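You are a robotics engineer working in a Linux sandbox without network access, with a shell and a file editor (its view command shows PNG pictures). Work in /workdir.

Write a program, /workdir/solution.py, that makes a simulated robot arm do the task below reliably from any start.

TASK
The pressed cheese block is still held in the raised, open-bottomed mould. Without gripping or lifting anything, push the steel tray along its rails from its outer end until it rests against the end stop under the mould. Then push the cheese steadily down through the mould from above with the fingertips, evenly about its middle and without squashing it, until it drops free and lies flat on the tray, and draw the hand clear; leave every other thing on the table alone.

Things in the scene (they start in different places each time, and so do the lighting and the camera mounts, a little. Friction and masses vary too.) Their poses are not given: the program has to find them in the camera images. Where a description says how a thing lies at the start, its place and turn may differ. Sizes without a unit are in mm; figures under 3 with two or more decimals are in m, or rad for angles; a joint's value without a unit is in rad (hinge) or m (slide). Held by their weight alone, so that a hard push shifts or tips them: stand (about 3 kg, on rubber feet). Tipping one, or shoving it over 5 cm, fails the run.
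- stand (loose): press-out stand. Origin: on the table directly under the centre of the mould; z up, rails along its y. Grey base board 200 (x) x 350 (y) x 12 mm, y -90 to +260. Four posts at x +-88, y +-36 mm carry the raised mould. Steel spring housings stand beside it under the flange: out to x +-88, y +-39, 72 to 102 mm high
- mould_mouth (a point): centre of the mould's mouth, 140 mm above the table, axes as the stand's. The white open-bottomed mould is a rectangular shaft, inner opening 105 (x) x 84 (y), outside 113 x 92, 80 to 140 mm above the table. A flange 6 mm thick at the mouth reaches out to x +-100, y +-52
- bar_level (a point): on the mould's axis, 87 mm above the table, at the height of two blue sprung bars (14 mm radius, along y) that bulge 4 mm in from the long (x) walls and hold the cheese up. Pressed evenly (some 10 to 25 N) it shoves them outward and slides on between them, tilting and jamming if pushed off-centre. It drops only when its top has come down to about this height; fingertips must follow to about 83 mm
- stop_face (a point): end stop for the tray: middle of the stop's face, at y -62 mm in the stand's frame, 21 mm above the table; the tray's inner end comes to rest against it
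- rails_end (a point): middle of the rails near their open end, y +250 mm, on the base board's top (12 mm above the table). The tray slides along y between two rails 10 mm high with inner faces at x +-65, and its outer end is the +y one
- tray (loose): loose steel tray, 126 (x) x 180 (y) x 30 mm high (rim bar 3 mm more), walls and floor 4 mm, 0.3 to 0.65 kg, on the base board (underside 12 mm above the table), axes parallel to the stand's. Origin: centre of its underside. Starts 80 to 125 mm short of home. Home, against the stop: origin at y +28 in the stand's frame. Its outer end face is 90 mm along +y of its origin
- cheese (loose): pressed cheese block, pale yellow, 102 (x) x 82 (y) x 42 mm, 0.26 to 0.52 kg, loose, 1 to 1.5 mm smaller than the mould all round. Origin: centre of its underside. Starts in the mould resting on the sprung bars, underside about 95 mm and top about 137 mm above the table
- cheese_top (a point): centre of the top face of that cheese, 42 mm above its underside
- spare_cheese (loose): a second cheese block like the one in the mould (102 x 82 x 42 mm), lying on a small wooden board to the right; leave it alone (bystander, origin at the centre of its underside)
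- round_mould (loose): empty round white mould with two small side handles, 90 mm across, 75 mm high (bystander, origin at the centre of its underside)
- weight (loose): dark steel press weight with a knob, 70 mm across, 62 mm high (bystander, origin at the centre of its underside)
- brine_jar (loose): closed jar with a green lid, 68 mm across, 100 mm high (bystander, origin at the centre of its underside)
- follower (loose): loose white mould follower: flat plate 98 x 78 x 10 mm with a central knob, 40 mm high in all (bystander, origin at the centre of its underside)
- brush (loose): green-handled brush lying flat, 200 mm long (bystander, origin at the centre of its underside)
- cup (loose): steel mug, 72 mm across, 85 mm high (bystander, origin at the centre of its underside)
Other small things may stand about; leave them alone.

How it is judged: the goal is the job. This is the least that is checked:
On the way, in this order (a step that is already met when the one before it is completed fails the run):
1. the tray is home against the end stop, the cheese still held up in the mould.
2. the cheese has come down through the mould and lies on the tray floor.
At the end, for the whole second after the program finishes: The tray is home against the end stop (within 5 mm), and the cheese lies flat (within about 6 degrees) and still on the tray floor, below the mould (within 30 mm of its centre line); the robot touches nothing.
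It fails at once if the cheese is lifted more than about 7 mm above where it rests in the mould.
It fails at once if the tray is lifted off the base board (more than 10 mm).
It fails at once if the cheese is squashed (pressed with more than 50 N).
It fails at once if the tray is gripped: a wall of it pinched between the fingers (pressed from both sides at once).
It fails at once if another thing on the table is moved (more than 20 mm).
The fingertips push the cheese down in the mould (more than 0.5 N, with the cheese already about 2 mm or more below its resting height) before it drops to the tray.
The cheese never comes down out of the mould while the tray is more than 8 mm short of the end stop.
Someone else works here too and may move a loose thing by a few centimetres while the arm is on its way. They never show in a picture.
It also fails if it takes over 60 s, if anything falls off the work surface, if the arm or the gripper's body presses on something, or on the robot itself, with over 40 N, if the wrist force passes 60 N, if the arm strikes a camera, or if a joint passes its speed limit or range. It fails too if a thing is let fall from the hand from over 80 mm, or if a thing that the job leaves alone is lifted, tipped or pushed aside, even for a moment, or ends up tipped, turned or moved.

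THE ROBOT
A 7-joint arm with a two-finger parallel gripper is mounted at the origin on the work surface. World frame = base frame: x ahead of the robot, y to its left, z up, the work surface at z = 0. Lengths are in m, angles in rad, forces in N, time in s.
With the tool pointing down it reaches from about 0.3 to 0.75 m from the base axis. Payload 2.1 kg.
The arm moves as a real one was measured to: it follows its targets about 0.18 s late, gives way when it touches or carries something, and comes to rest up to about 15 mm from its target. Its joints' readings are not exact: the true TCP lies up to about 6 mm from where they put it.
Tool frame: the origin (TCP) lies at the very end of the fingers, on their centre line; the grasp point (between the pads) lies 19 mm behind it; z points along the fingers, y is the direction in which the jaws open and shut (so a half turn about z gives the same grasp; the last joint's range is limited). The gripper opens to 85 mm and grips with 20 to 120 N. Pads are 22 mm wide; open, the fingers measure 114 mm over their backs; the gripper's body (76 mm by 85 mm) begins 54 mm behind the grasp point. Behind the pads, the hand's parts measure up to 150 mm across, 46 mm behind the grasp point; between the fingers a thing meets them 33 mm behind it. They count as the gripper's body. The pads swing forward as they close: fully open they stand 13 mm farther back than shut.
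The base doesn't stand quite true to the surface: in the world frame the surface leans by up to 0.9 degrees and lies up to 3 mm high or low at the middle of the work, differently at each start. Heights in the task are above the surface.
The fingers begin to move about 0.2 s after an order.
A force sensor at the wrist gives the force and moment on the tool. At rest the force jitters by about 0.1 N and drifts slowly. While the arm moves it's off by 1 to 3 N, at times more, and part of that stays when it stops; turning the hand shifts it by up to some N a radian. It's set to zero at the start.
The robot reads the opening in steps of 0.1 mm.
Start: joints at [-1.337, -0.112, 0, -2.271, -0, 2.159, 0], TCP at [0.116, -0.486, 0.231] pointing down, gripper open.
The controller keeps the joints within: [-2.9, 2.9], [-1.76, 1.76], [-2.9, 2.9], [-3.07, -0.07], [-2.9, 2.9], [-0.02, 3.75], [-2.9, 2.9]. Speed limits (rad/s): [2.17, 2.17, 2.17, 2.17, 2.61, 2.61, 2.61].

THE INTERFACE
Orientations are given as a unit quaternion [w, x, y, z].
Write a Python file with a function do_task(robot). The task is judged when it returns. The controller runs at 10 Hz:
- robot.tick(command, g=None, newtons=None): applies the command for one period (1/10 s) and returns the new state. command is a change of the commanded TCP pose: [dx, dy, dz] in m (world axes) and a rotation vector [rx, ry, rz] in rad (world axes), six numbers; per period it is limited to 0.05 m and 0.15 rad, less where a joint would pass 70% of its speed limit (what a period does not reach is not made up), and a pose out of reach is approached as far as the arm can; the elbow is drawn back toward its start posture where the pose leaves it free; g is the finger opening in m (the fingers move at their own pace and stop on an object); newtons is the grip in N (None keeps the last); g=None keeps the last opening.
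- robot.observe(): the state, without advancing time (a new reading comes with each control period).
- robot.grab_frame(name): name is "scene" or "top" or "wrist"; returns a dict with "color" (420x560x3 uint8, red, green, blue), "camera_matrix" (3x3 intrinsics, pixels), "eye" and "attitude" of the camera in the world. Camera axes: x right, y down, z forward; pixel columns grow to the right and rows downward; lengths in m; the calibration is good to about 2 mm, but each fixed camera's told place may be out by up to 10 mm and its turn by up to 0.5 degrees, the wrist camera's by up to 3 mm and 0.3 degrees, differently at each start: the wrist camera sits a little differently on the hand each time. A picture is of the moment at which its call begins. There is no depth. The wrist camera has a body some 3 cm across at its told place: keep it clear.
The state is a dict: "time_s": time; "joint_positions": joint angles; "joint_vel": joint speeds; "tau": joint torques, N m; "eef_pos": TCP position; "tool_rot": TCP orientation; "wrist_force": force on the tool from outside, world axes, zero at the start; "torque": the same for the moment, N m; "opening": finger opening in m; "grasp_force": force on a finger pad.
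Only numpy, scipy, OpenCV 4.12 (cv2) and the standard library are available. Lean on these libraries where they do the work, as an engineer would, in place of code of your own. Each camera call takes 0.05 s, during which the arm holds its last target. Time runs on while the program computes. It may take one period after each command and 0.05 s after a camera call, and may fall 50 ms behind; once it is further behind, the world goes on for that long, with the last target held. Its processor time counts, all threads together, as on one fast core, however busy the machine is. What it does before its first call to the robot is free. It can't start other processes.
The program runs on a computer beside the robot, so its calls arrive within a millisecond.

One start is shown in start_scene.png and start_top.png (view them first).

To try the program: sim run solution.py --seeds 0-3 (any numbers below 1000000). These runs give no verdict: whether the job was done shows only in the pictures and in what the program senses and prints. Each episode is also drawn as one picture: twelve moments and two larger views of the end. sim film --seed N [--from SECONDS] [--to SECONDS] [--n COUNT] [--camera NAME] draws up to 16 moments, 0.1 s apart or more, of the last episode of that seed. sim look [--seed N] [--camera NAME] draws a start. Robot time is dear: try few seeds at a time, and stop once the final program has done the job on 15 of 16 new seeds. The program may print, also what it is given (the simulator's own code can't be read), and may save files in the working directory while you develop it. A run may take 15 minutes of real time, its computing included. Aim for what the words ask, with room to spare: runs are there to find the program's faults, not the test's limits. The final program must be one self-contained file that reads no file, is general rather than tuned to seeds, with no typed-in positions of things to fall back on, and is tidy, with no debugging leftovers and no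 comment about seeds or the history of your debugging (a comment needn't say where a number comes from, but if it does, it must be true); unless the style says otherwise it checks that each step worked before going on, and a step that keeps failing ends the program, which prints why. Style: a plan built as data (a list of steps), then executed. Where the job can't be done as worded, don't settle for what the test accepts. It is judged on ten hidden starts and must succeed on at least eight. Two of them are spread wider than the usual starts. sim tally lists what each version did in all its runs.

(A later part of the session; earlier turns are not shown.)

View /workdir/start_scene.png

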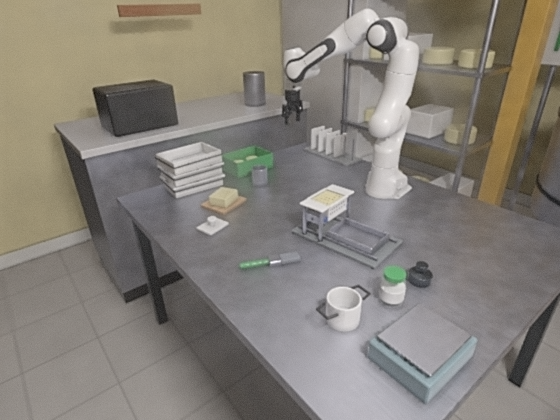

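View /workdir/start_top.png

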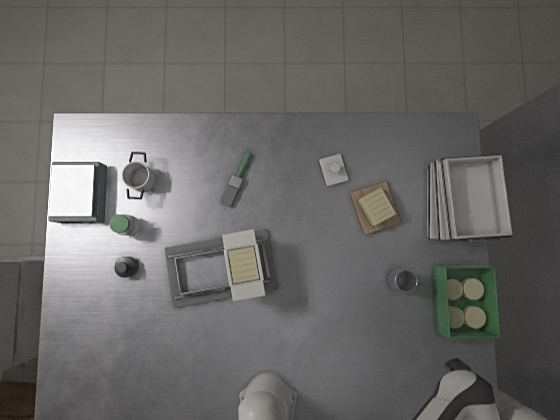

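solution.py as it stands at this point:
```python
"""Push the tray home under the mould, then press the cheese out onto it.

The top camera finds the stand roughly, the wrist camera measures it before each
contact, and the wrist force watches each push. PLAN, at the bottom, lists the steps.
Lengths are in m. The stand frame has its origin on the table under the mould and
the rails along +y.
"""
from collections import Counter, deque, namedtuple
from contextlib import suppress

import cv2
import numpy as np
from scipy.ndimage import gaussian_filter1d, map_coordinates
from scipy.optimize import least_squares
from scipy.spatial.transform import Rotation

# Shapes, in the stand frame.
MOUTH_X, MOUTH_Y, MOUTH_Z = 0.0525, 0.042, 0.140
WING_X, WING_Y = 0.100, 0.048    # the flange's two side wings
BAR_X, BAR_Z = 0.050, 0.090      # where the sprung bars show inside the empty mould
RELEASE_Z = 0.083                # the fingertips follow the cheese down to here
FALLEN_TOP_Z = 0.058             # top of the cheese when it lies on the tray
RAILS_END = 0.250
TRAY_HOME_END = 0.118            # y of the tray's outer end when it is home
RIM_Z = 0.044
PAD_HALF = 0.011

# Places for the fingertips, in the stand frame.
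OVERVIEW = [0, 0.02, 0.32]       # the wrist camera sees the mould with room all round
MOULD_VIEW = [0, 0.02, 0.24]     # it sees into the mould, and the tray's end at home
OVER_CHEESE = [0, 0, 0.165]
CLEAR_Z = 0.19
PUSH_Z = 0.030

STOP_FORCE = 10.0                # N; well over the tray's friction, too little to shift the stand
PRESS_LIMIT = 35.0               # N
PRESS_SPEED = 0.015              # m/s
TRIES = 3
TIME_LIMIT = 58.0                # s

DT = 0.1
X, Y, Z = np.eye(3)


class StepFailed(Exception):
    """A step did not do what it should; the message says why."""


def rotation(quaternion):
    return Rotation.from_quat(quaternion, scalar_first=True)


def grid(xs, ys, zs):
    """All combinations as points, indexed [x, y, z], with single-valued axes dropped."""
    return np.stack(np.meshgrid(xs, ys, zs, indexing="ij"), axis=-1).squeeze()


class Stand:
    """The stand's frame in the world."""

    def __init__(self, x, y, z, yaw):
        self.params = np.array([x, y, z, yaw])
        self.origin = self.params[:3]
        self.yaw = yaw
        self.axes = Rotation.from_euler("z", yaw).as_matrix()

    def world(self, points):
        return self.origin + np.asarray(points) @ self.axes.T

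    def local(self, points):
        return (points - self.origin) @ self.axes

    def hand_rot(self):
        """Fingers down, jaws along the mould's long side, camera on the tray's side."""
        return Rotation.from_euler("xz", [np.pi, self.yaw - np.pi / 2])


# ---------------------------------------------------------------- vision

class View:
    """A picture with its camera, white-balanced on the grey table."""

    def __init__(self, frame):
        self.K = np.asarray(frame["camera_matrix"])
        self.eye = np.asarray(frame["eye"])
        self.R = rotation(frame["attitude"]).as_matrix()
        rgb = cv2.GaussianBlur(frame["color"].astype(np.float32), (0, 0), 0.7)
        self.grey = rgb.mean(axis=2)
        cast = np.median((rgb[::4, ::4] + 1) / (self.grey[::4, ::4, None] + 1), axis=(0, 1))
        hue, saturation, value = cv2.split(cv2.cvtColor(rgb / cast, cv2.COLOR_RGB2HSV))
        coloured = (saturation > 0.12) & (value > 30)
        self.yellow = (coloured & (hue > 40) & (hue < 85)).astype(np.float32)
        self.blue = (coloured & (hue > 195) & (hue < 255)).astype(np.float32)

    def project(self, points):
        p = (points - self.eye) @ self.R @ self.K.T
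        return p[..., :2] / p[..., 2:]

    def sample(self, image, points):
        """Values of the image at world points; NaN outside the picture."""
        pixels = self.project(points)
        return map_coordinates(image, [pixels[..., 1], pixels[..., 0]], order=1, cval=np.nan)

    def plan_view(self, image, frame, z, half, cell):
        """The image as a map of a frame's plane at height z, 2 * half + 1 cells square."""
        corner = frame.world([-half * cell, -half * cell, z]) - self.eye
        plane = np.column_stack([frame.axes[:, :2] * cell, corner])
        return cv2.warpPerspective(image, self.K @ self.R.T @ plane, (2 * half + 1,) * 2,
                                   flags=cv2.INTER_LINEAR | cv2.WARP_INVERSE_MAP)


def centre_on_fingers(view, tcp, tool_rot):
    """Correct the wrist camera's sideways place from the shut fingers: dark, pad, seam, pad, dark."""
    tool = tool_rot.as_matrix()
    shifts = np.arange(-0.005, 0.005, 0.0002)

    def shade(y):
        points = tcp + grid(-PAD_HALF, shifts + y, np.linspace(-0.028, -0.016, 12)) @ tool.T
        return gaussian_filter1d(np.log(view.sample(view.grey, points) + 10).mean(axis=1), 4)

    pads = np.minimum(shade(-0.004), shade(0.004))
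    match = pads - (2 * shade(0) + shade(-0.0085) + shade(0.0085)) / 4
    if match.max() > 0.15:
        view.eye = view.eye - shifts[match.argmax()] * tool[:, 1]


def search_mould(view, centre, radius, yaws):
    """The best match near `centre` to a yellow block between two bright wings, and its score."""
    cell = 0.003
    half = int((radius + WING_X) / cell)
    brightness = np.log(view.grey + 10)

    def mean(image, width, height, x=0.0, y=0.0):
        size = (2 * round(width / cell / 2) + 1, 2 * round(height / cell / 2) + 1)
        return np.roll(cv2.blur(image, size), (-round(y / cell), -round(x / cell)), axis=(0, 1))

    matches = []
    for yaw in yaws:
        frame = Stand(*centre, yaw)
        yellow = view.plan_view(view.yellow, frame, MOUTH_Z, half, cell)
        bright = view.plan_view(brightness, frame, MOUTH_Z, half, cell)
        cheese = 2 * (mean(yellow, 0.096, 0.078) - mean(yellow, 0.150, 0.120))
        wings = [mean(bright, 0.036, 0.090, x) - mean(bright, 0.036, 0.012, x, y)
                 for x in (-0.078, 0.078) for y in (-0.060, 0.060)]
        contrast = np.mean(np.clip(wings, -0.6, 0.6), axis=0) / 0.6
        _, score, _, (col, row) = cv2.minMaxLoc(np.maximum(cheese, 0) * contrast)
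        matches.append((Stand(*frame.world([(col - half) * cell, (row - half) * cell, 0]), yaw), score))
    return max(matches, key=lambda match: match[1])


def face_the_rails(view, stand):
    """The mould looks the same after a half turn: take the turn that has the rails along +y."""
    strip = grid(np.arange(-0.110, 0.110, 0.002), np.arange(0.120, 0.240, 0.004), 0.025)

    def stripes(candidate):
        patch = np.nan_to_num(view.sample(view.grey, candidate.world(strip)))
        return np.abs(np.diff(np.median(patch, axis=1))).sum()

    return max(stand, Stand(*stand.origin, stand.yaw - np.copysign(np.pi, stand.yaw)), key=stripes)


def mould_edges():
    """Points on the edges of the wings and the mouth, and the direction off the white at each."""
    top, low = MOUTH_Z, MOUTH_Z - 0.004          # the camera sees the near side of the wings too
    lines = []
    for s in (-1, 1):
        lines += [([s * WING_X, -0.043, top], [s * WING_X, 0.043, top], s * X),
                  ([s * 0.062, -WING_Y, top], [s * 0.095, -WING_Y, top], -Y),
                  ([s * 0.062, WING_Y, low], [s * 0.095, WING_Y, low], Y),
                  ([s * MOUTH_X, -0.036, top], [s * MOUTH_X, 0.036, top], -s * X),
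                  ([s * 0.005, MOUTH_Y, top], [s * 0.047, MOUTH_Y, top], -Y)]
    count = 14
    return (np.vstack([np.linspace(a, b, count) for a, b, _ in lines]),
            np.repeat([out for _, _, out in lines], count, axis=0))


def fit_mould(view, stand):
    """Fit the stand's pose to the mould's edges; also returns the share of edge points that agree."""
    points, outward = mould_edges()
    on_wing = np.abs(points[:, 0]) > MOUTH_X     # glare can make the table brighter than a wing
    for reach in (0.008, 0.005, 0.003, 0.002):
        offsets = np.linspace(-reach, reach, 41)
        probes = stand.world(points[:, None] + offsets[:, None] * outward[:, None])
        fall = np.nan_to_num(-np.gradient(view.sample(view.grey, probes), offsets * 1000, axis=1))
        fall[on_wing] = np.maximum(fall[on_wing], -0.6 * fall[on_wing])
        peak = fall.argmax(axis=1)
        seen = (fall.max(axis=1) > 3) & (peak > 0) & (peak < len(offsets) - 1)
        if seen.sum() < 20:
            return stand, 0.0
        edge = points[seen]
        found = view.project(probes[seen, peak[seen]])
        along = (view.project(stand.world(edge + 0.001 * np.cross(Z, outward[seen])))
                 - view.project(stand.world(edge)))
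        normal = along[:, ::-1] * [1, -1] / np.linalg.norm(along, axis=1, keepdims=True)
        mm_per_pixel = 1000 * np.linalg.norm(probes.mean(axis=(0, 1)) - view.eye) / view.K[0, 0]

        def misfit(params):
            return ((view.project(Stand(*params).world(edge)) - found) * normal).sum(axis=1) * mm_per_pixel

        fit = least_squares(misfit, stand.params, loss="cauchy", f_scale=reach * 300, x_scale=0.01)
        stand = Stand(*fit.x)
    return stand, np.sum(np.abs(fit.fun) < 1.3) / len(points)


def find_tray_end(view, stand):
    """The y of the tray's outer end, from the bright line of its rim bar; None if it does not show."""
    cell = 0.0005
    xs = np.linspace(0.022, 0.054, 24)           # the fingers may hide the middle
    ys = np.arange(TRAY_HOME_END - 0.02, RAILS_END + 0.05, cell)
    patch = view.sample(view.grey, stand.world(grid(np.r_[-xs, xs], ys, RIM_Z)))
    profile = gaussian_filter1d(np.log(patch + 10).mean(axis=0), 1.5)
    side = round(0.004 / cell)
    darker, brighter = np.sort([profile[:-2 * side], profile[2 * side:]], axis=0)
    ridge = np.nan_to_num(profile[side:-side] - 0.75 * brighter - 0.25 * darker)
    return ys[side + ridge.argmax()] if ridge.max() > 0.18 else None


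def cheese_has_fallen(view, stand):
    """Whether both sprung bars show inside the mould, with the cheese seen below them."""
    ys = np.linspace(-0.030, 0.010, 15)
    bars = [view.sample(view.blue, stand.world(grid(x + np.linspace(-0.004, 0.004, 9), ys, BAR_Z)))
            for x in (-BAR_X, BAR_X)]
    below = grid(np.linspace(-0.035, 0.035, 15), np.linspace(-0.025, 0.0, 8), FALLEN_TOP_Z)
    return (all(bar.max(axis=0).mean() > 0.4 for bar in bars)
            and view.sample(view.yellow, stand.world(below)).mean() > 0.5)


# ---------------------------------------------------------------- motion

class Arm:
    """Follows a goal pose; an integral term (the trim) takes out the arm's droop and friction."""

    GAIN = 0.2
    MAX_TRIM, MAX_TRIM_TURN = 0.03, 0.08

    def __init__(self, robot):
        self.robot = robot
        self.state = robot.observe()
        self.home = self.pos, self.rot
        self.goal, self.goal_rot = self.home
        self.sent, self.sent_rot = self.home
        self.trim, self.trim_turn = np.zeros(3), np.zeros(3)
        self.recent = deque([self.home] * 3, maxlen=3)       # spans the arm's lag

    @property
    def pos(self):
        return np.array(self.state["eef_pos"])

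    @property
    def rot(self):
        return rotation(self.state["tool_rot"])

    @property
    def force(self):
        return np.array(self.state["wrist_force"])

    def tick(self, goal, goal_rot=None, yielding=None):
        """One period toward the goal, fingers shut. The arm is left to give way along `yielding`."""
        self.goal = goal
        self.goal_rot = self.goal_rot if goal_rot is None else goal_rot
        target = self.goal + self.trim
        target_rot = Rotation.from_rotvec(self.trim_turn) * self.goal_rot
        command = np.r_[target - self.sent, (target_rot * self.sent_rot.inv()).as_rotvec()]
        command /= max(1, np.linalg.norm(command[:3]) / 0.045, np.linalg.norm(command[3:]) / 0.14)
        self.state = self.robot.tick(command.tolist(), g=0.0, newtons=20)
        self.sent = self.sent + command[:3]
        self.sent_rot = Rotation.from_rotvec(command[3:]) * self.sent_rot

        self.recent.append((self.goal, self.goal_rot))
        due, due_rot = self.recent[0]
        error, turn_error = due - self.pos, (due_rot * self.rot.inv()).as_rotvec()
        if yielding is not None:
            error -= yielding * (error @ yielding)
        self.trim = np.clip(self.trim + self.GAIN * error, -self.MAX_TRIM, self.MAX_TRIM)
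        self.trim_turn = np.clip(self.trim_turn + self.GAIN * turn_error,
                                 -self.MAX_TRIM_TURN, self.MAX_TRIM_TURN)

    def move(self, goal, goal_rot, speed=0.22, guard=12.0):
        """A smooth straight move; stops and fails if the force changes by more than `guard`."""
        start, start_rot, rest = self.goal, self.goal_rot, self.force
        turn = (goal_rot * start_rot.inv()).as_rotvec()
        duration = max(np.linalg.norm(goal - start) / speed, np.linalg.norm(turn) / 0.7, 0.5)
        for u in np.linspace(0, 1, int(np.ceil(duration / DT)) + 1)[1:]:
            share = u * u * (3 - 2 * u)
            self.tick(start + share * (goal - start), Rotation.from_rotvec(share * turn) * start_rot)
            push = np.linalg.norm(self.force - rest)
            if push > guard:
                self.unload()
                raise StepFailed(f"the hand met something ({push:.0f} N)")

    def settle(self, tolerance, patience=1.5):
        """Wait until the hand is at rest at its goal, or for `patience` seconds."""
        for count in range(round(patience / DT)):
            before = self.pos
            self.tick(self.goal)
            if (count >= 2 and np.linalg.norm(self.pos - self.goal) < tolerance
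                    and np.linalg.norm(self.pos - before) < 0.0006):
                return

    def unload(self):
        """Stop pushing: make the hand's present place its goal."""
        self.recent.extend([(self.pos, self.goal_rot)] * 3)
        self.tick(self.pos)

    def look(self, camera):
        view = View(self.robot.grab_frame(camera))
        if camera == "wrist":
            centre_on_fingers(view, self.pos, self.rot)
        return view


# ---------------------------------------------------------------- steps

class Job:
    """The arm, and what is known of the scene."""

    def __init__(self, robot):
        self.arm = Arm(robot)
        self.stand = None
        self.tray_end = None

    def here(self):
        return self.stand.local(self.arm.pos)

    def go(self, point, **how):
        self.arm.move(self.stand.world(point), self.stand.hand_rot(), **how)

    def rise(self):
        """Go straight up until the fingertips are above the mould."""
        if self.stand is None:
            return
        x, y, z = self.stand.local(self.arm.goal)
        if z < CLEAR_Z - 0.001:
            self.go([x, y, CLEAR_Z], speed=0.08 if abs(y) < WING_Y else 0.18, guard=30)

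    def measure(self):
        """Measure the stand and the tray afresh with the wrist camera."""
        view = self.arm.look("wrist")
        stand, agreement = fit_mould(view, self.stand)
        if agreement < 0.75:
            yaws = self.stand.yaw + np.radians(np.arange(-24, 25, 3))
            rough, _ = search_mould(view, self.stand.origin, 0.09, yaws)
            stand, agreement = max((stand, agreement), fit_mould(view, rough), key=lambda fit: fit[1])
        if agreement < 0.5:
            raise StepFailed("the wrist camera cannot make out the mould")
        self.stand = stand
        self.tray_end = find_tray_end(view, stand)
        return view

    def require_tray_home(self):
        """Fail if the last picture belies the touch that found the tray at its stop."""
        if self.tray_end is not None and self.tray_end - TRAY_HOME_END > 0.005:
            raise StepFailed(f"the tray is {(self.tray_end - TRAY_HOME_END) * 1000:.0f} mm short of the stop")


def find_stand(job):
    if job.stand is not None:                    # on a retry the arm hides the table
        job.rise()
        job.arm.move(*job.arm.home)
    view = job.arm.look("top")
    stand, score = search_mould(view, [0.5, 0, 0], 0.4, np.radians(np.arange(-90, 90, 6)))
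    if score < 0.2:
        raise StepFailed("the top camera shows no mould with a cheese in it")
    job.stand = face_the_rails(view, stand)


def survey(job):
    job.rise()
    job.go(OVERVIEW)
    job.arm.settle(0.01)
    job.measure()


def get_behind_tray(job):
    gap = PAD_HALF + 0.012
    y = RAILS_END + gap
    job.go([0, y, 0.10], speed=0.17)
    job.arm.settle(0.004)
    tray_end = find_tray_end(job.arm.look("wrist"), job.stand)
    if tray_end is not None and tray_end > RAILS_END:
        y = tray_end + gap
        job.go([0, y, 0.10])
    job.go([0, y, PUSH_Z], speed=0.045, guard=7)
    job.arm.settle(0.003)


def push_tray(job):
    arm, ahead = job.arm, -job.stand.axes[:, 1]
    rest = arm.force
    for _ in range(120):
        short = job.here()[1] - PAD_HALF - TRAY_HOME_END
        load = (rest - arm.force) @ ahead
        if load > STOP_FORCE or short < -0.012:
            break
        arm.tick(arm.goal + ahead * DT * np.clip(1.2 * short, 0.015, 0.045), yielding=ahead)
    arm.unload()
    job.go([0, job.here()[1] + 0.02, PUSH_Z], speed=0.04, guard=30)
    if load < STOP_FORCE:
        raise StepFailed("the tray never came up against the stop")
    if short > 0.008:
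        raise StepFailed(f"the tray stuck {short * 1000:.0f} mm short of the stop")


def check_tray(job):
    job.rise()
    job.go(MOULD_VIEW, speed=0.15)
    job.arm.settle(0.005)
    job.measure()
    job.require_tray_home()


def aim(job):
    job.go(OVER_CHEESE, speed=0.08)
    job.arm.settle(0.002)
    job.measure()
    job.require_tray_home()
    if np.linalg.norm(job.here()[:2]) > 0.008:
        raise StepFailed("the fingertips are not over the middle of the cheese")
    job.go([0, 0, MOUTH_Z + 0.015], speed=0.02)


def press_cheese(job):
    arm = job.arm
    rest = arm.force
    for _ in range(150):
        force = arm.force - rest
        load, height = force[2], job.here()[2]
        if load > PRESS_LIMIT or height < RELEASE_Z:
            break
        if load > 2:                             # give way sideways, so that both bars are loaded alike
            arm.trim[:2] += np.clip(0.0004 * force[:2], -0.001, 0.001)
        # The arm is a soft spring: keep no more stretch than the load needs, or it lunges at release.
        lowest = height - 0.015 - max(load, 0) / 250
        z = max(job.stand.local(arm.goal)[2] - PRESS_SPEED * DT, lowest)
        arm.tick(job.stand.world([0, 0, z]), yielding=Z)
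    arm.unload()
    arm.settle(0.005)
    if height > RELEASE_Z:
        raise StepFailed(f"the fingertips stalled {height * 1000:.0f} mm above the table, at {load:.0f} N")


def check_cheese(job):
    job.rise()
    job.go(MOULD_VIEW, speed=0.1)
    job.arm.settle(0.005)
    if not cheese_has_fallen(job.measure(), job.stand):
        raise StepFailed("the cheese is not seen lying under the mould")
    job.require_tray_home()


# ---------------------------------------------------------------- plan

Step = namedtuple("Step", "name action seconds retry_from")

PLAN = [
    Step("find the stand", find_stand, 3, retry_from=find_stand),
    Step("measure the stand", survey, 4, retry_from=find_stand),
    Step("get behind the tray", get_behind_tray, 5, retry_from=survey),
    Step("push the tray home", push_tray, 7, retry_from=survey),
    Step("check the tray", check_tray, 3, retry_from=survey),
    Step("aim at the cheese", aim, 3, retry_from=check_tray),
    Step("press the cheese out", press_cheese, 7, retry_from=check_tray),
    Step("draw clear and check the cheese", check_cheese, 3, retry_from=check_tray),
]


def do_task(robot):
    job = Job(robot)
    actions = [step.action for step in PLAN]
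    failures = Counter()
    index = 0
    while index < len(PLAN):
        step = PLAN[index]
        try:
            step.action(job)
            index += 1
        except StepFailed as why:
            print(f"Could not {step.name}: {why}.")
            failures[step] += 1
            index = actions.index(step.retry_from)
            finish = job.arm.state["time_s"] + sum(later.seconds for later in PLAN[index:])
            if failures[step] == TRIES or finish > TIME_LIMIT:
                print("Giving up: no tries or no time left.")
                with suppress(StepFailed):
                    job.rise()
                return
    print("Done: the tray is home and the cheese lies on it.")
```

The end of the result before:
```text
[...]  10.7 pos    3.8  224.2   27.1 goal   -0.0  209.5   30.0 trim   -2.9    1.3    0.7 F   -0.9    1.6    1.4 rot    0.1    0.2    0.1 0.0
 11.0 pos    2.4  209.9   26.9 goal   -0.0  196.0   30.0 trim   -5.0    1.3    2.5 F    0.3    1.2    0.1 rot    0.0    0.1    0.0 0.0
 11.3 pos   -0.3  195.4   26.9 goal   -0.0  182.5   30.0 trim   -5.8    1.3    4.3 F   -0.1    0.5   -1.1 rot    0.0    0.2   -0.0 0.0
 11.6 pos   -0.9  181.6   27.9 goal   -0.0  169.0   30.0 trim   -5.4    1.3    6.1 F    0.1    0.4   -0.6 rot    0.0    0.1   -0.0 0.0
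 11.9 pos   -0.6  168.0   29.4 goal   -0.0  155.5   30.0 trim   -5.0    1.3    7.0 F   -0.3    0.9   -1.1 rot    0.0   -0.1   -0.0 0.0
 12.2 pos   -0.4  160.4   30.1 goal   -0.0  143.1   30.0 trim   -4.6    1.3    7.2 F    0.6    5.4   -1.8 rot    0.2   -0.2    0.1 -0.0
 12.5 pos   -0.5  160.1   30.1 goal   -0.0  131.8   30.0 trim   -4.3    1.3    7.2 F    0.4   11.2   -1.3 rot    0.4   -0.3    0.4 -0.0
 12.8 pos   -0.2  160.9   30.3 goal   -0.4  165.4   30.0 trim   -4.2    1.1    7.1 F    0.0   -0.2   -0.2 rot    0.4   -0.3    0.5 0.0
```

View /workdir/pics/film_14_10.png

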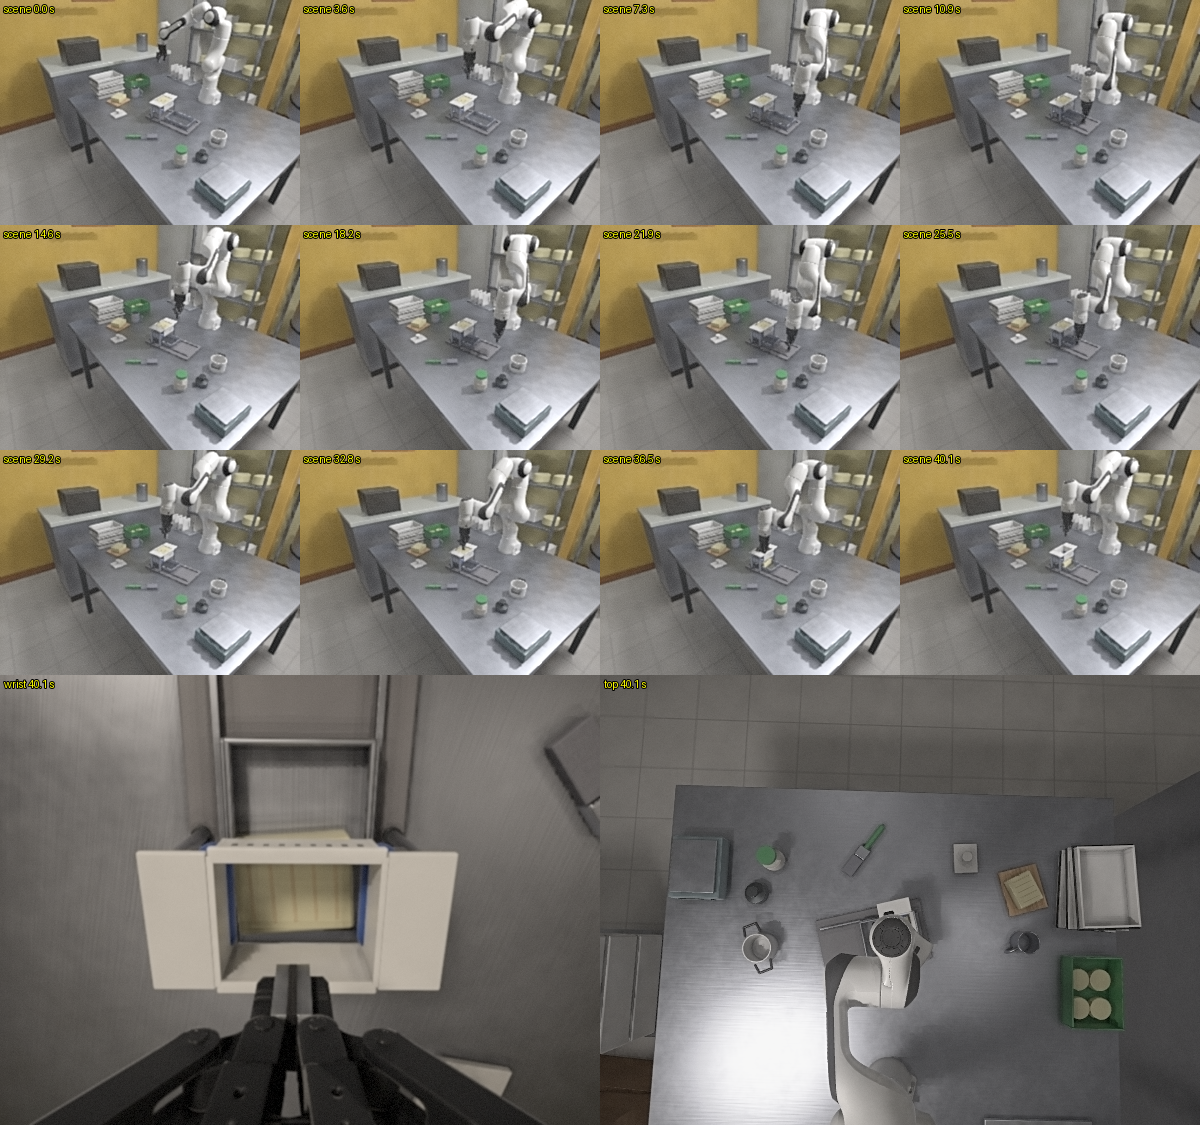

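```bash
cd /workdir; python3 - <<'E'
s=open('solution.py').read()
s=s.replace('''        if load > 2:                             # give way sideways, so that both bars are loaded alike
            arm.trim[:2] += np.clip(0.0004 * force[:2], -0.001, 0.001)
''','''        # While in contact, give way a little sideways so that both bars are loaded alike.
        eased = np.clip(relief + 0.0004 * force[:2], -0.006, 0.006) if load > 2 else np.zeros(2)
        arm.trim[:2] += eased - relief
        relief = eased
''')
s=s.replace('''    rest = arm.force
    for _ in range(150):''','''    rest, relief = arm.force, np.zeros(2)
    for _ in range(150):''')
s=s.replace("search_mould(view, [0.5, 0, 0], 0.4, np","search_mould(view, WORK_CENTRE, WORK_RADIUS, np")
s=s.replace("STOP_FORCE = 10.0 ","WORK_CENTRE, WORK_RADIUS = [0.5, 0, 0], 0.4      # the part of the table searched for the stand\nSTOP_FORCE = 10.0 ")
s=s.replace('''def get_behind_tray(job):
''','''def get_behind_tray(job):
    """Bring the fingers down just beyond the rails, or beyond the tray if it sticks out further."""
''')
s=s.replace('''def push_tray(job):
''','''def push_tray(job):
    """Push along the rails, slowing near home, until the stop pushes back."""
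''')
s=s.replace('''def press_cheese(job):
''','''def press_cheese(job):
    """Press down the mould's axis until the fingertips are below the sprung bars."""
''')
open('solution.py','w').write(s)
E
python3 -m pyflakes solution.py 2>/dev/null; sim run solution.py --seeds 100-107
```

```text
seed 100: ran (30.47 s, 0.17 s of it while the program computed)
  peaks (forces smoothed over 0.04 s; joint_speed as a share of its limit): {'wrist_N': 10.65, 'joint_speed': 0.31}
  printed:
    Done: the tray is home and the cheese lies on it.
seed 101: ran (30.37 s, 0.07 s of it while the program computed)
  peaks (forces smoothed over 0.04 s; joint_speed as a share of its limit): {'wrist_N': 10.98, 'joint_speed': 0.33}
  printed:
    Done: the tray is home and the cheese lies on it.
seed 102: ran (29.4 s)
  peaks (forces smoothed over 0.04 s; joint_speed as a share of its limit): {'wrist_N': 11.62, 'joint_speed': 0.31}
  printed:
    Done: the tray is home and the cheese lies on it.
seed 103: ran (30.39 s, 0.09 s of it while the program computed)
  peaks (forces smoothed over 0.04 s; joint_speed as a share of its limit): {'wrist_N': 10.9, 'joint_speed': 0.33}
  printed:
    Done: the tray is home and the cheese lies on it.
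seed 104: ran (27.84 s, 0.24 s of it while the program computed)
  peaks (forces smoothed over 0.04 s; joint_speed as a share of its limit): {'wrist_N': 10.15, 'joint_speed': 0.3}
  printed:
    Done: the tray is home and the cheese lies on it.
seed 105: ran (29.73 s, 0.13 s of it while the program computed)
  peaks (forces smoothed over 0.04 s; joint_speed as a share of its limit): {'wrist_N': 10.76, 'joint_speed': 0.31}
  printed:
    Done: the tray is home and the cheese lies on it.
seed 106: ran (27.93 s, 0.13 s of it while the program computed)
  peaks (forces smoothed over 0.04 s; joint_speed as a share of its limit): {'wrist_N': 12.03, 'joint_speed': 0.29}
  printed:
    Done: the tray is home and the cheese lies on it.
seed 107: ran (28.19 s, 0.19 s of it while the program computed)
  peaks (forces smoothed over 0.04 s; joint_speed as a share of its limit): {'wrist_N': 10.72, 'joint_speed': 0.29}
  printed:
    Done: the tray is home and the cheese lies on it.
seed 100 drawn, picture: /workdir/pics/film_23_100.png
seed 101 drawn, picture: /workdir/pics/film_23_101.png
seed 102 drawn, picture: /workdir/pics/film_23_102.png
seed 103 drawn, picture: /workdir/pics/film_23_103.png
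seed 104 drawn, picture: /workdir/pics/film_23_104.png
seed 105 drawn, picture: /workdir/pics/film_23_105.png
seed 106 drawn, picture: /workdir/pics/film_23_106.png
seed 107 drawn, picture: /workdir/pics/film_23_107.png
8 run
```

```bash
cd /workdir; sim run solution.py --seeds 108-115 | grep -v drawn; python3 - <<'E'
import cv2,glob,numpy as np
ims=[]
for s in range(100,116):
    im=cv2.imread(glob.glob(f'pics/film_*_{s}.png')[0])[675:]
    im=np.hstack([im[20:370,120:480],cv2.resize(im[80:400,630:1160],(580,350))]); cv2.putText(im,str(s),(5,25),0,.8,(0,0,255),2); ims.append(im)
for k in (0,1): cv2.imwrite(f'm{k}.png',np.vstack([np.hstack(ims[i:i+2]) for i in range(8*k,8*k+8,2)]))
E
```

View /workdir/m0.png

View /workdir/m1.png

```text
seed 108: ran (29.12 s, 0.12 s of it while the program computed)
  peaks (forces smoothed over 0.04 s; joint_speed as a share of its limit): {'wrist_N': 10.69, 'joint_speed': 0.32}
  printed:
    Done: the tray is home and the cheese lies on it.
seed 109: ran (30.62 s, 0.12 s of it while the program computed)
  peaks (forces smoothed over 0.04 s; joint_speed as a share of its limit): {'wrist_N': 10.95, 'joint_speed': 0.31}
  printed:
    Done: the tray is home and the cheese lies on it.
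seed 110: ran (29.07 s, 0.17 s of it while the program computed)
  peaks (forces smoothed over 0.04 s; joint_speed as a share of its limit): {'wrist_N': 10.67, 'joint_speed': 0.3}
  printed:
    Done: the tray is home and the cheese lies on it.
seed 111: ran (30.31 s, 0.11 s of it while the program computed)
  peaks (forces smoothed over 0.04 s; joint_speed as a share of its limit): {'wrist_N': 10.31, 'joint_speed': 0.27}
  printed:
    Done: the tray is home and the cheese lies on it.
seed 112: ran (29.63 s, 0.13 s of it while the program computed)
  peaks (forces smoothed over 0.04 s; joint_speed as a share of its limit): {'wrist_N': 10.7, 'joint_speed': 0.33}
  printed:
    Done: the tray is home and the cheese lies on it.
seed 113: ran (30.32 s, 0.12 s of it while the program computed)
  peaks (forces smoothed over 0.04 s; joint_speed as a share of its limit): {'wrist_N': 11.04, 'joint_speed': 0.3}
  printed:
    Done: the tray is home and the cheese lies on it.
seed 114: ran (29.92 s, 0.12 s of it while the program computed)
  peaks (forces smoothed over 0.04 s; joint_speed as a share of its limit): {'wrist_N': 11.7, 'joint_speed': 0.32}
  printed:
    Done: the tray is home and the cheese lies on it.
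seed 115: ran (30.97 s, 0.17 s of it while the program computed)
  peaks (forces smoothed over 0.04 s; joint_speed as a share of its limit): {'wrist_N': 10.04, 'joint_speed': 0.27}
  printed:
    Done: the tray is home and the cheese lies on it.
8 run
```

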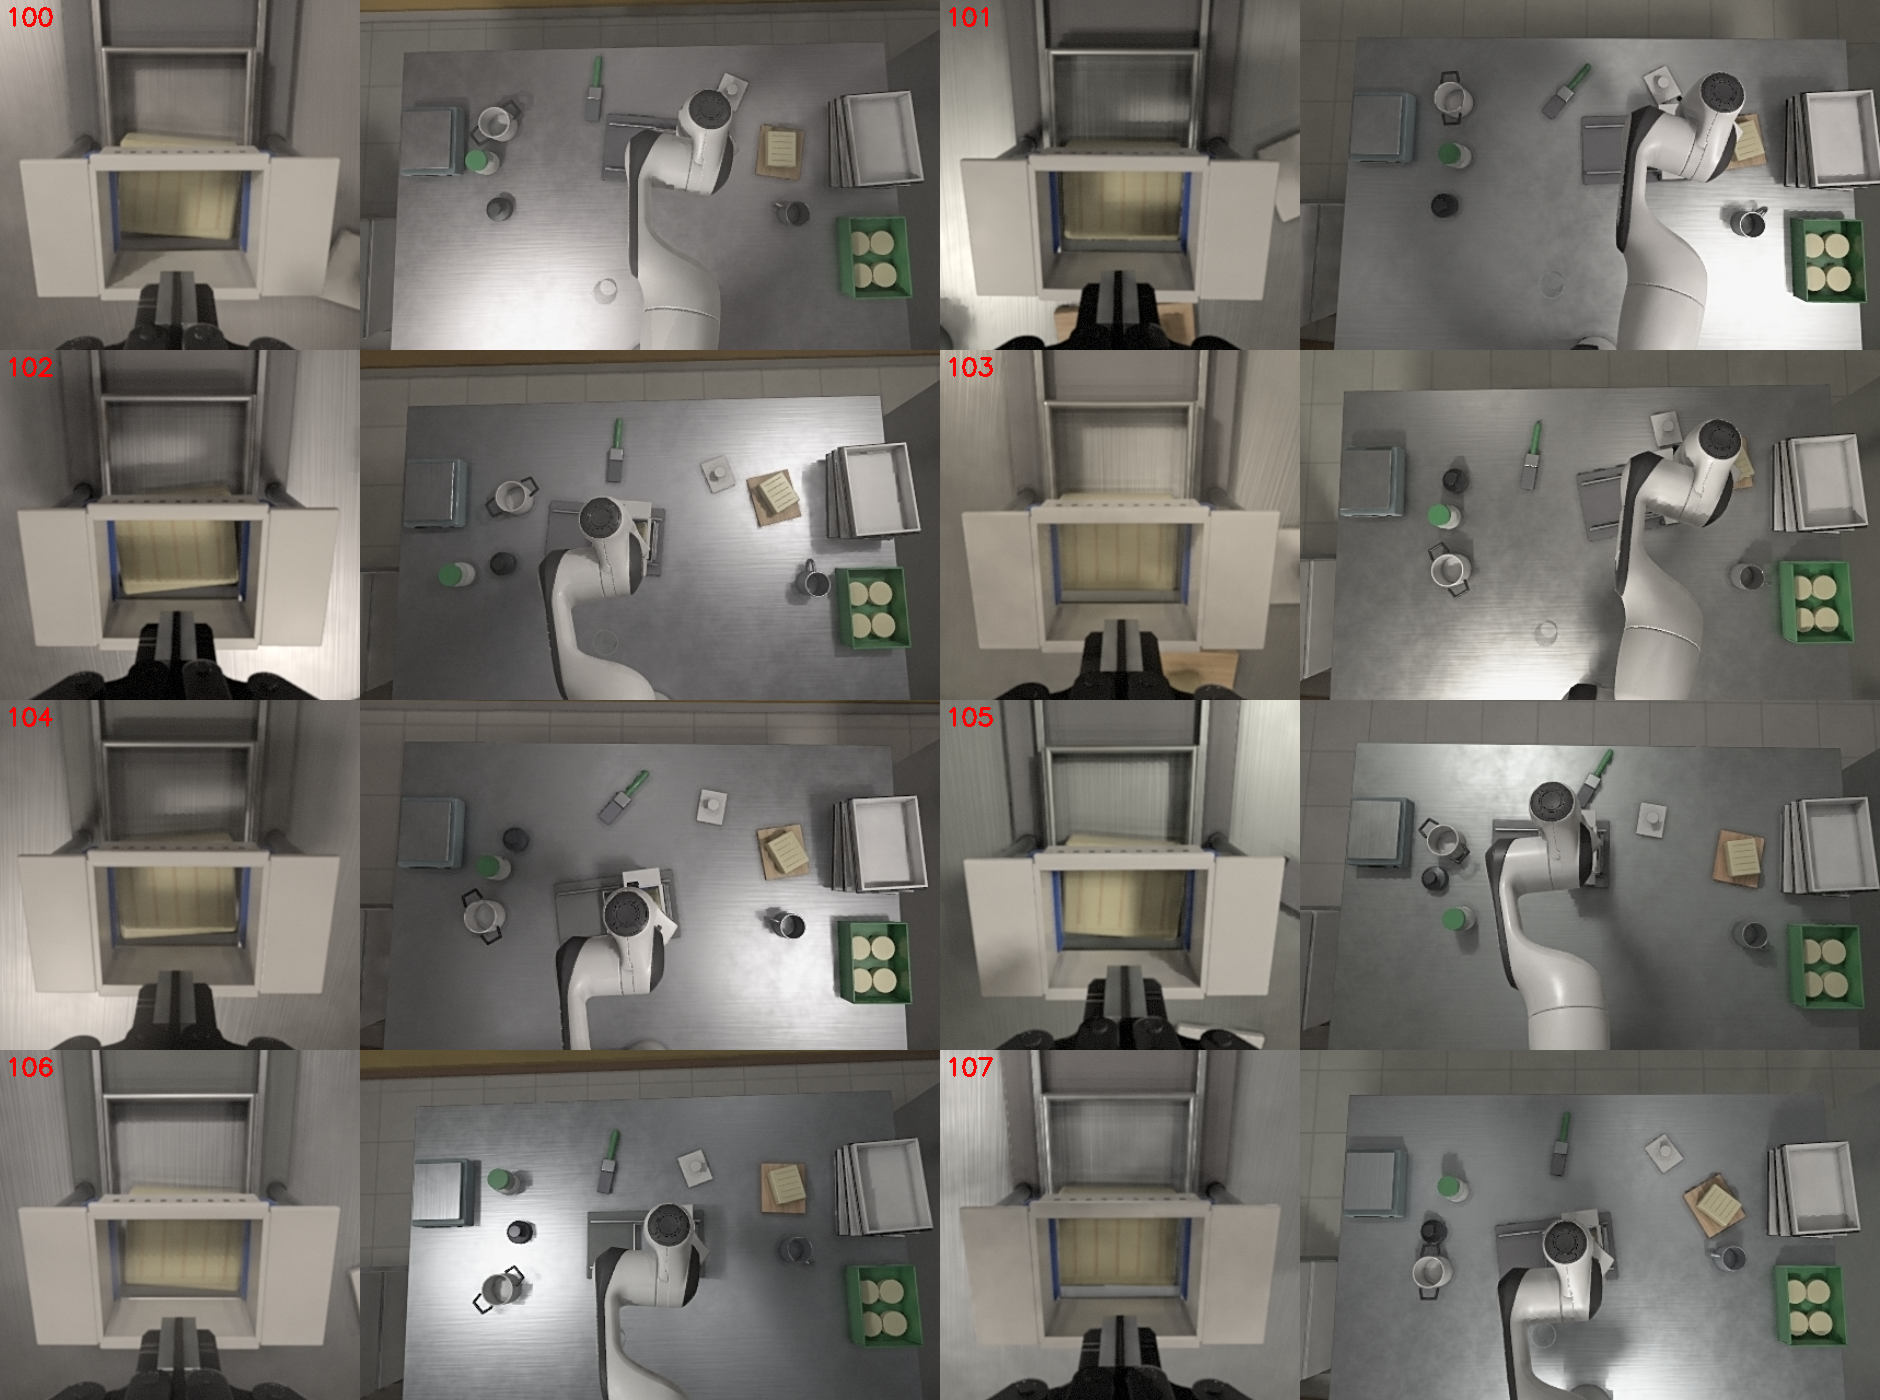

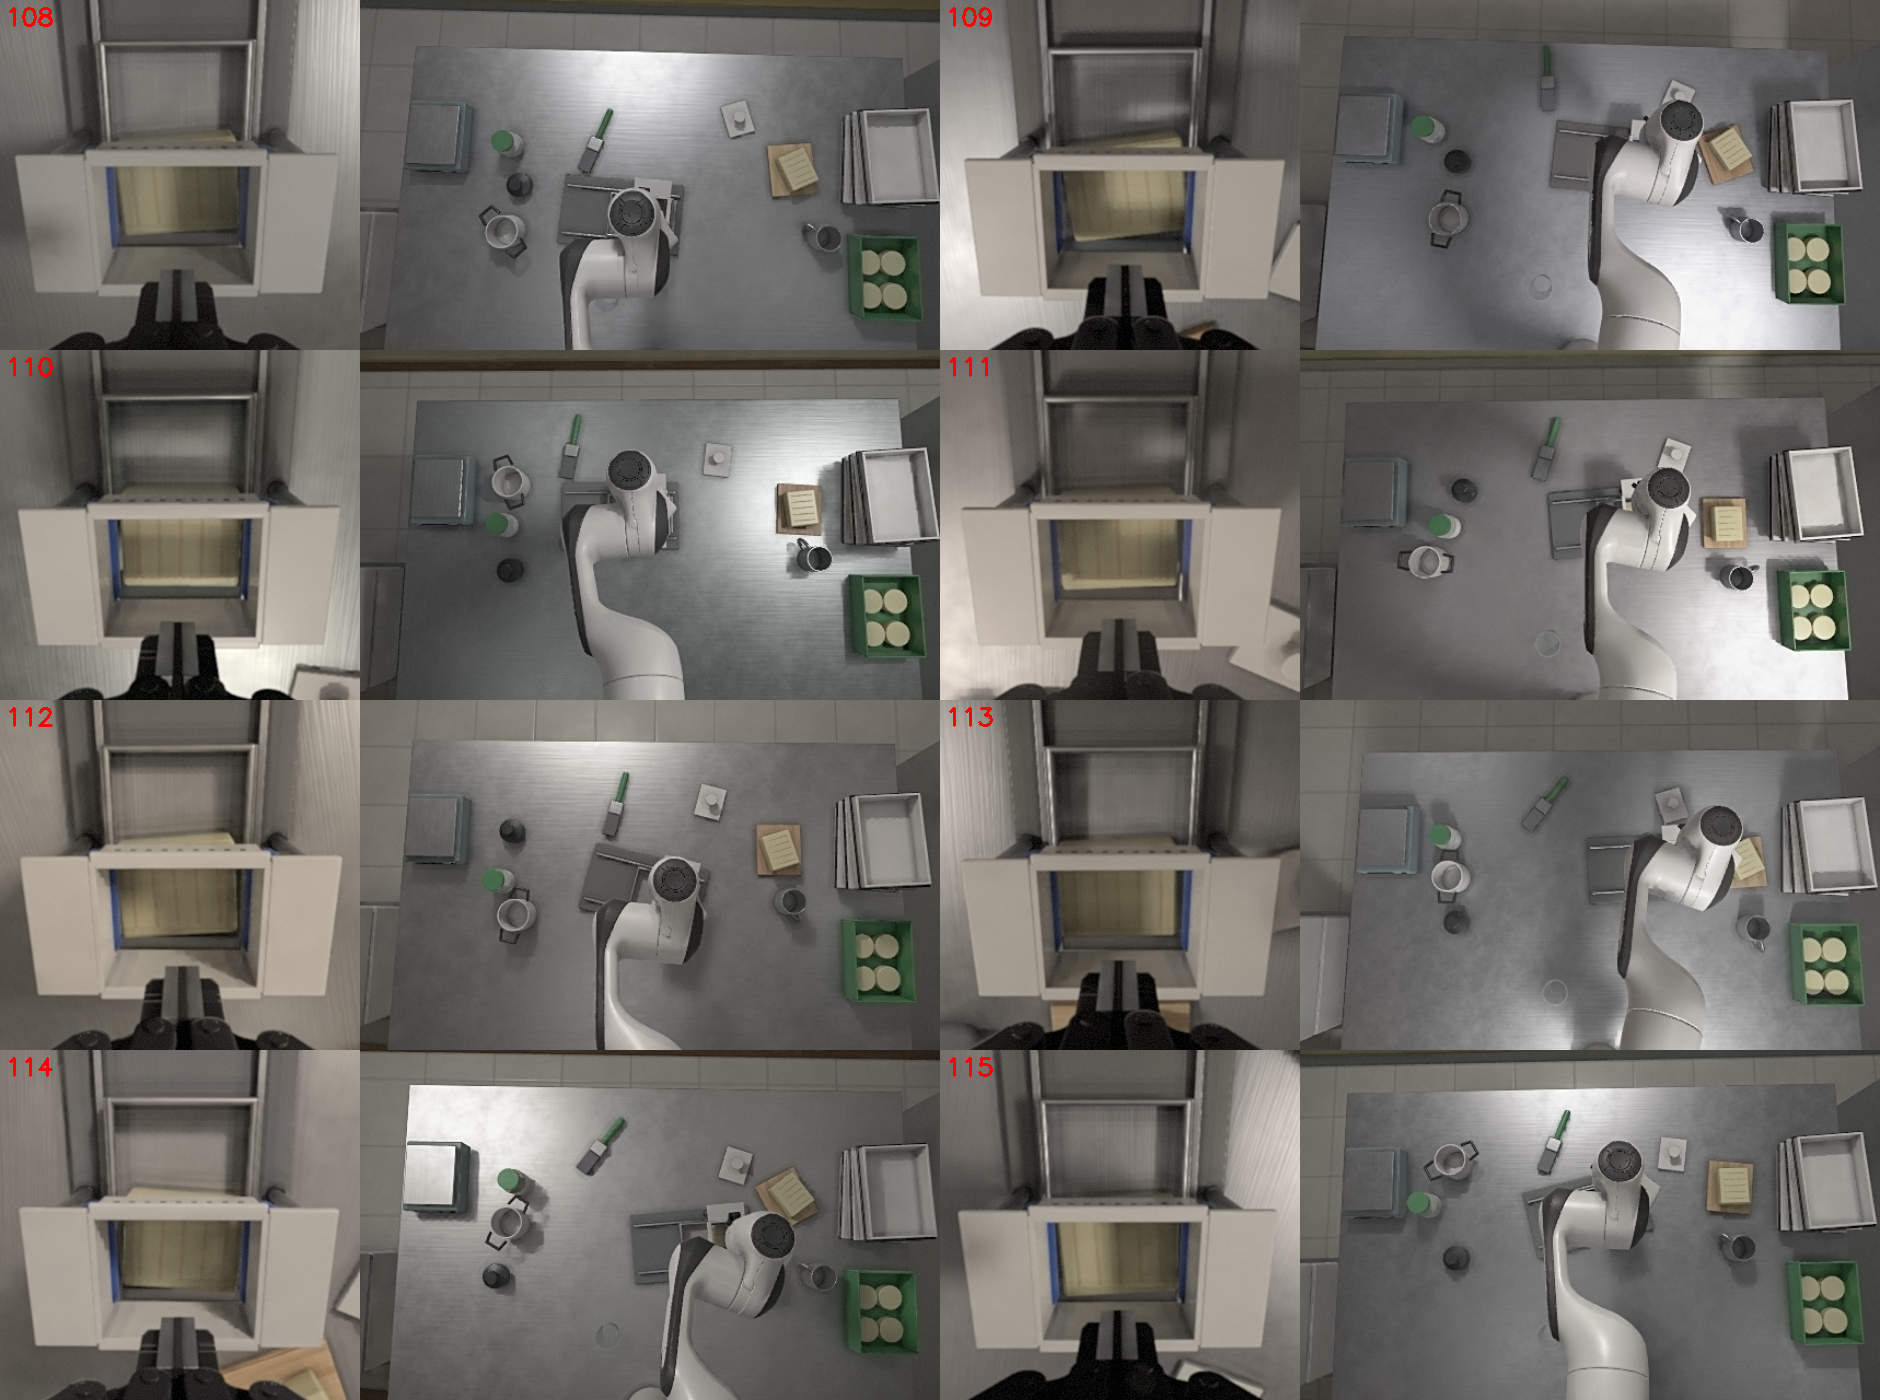

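```bash
cd /workdir; sim film --seed 109 --from 29 --to 30.5 --n 2 --camera scene; sim film --seed 105 --from 5.5 --to 11 --n 4 --camera wrist; grep -n "print\|seed\|open(" solution.py; sim tally | tail -15; ls -t pics | head -2
```

```text
picture: /workdir/pics/part_0_109.png
picture: /workdir/pics/part_1_105.png
484:            print(f"Could not {step.name}: {why}.")
489:                print("Giving up: no tries or no time left.")
493:    print("Done: the tray is home and the cheese lies on it.")
version 1, ex0.py: 1 runs, on seeds 0; peak wrist force 0 N, highest fall 0 mm, largest shift of a thing to be left alone 0 mm
version 2, ex1.py: 1 runs, on seeds 0; peak wrist force 2 N, highest fall 0 mm, largest shift of a thing to be left alone 0 mm
version 3, dev.py: 1 runs, on seeds 0; peak wrist force 11 N, highest fall 17 mm, largest shift of a thing to be left alone 0 mm
version 4, dev.py: 4 runs, on seeds 1-4; peak wrist force 11 N, highest fall 20 mm, largest shift of a thing to be left alone 0 mm
version 5, dev.py: 6 runs, on seeds 2,5-9; peak wrist force 12 N, highest fall 26 mm, largest shift of a thing to be left alone 0 mm
version 6, devA.py: 1 runs, on seeds 10; peak wrist force 12 N, highest fall 7 mm, largest shift of a thing to be left alone 0 mm
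version 7, devB.py: 1 runs, on seeds 11; peak wrist force 11 N, highest fall 14 mm, largest shift of a thing to be left alone 0 mm
version 8, solution.py as it stands: 16 runs, on seeds 100-115; peak wrist force 12 N, highest fall 25 mm, largest shift of a thing to be left alone 0 mm
part_1_105.png
part_0_109.png
```

View /workdir/pics/part_0_109.png

View /workdir/pics/part_1_105.png

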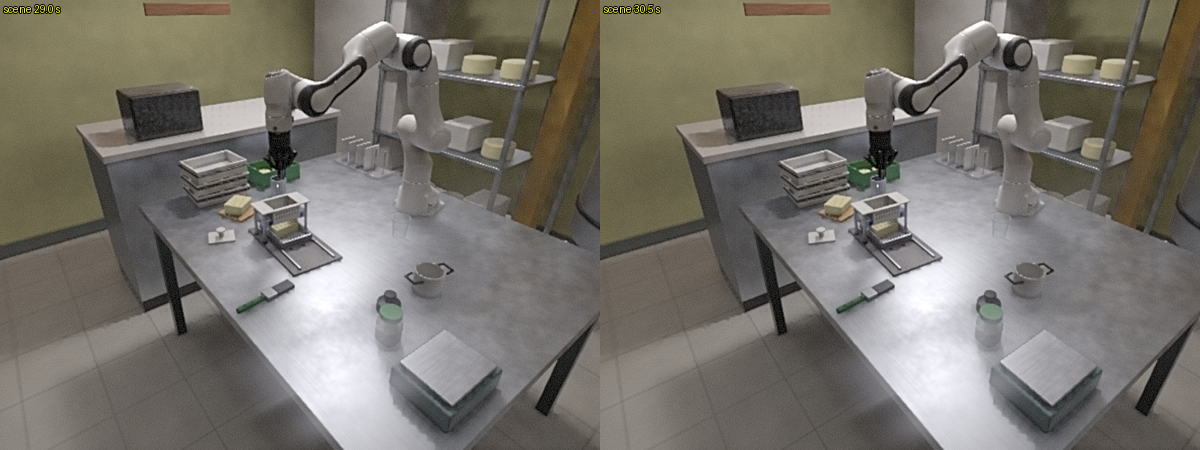

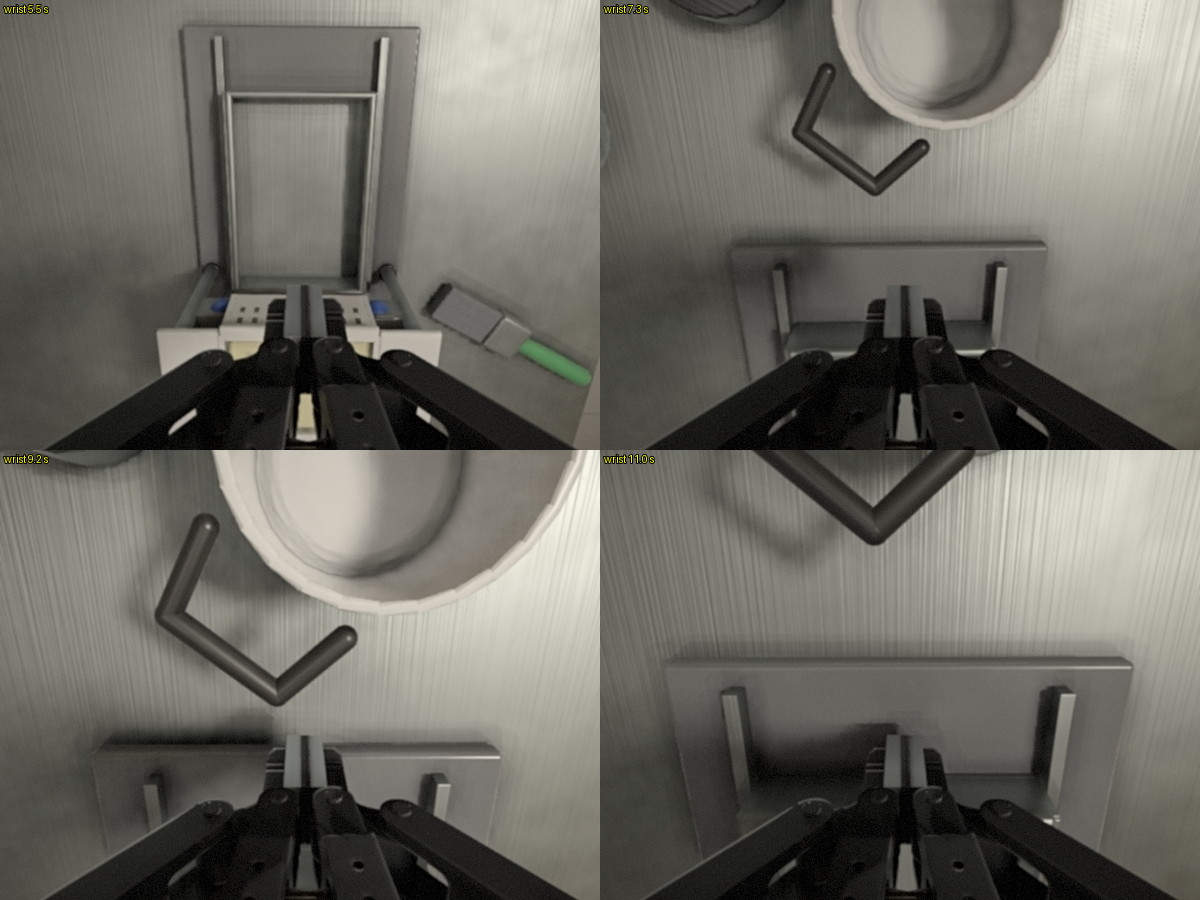

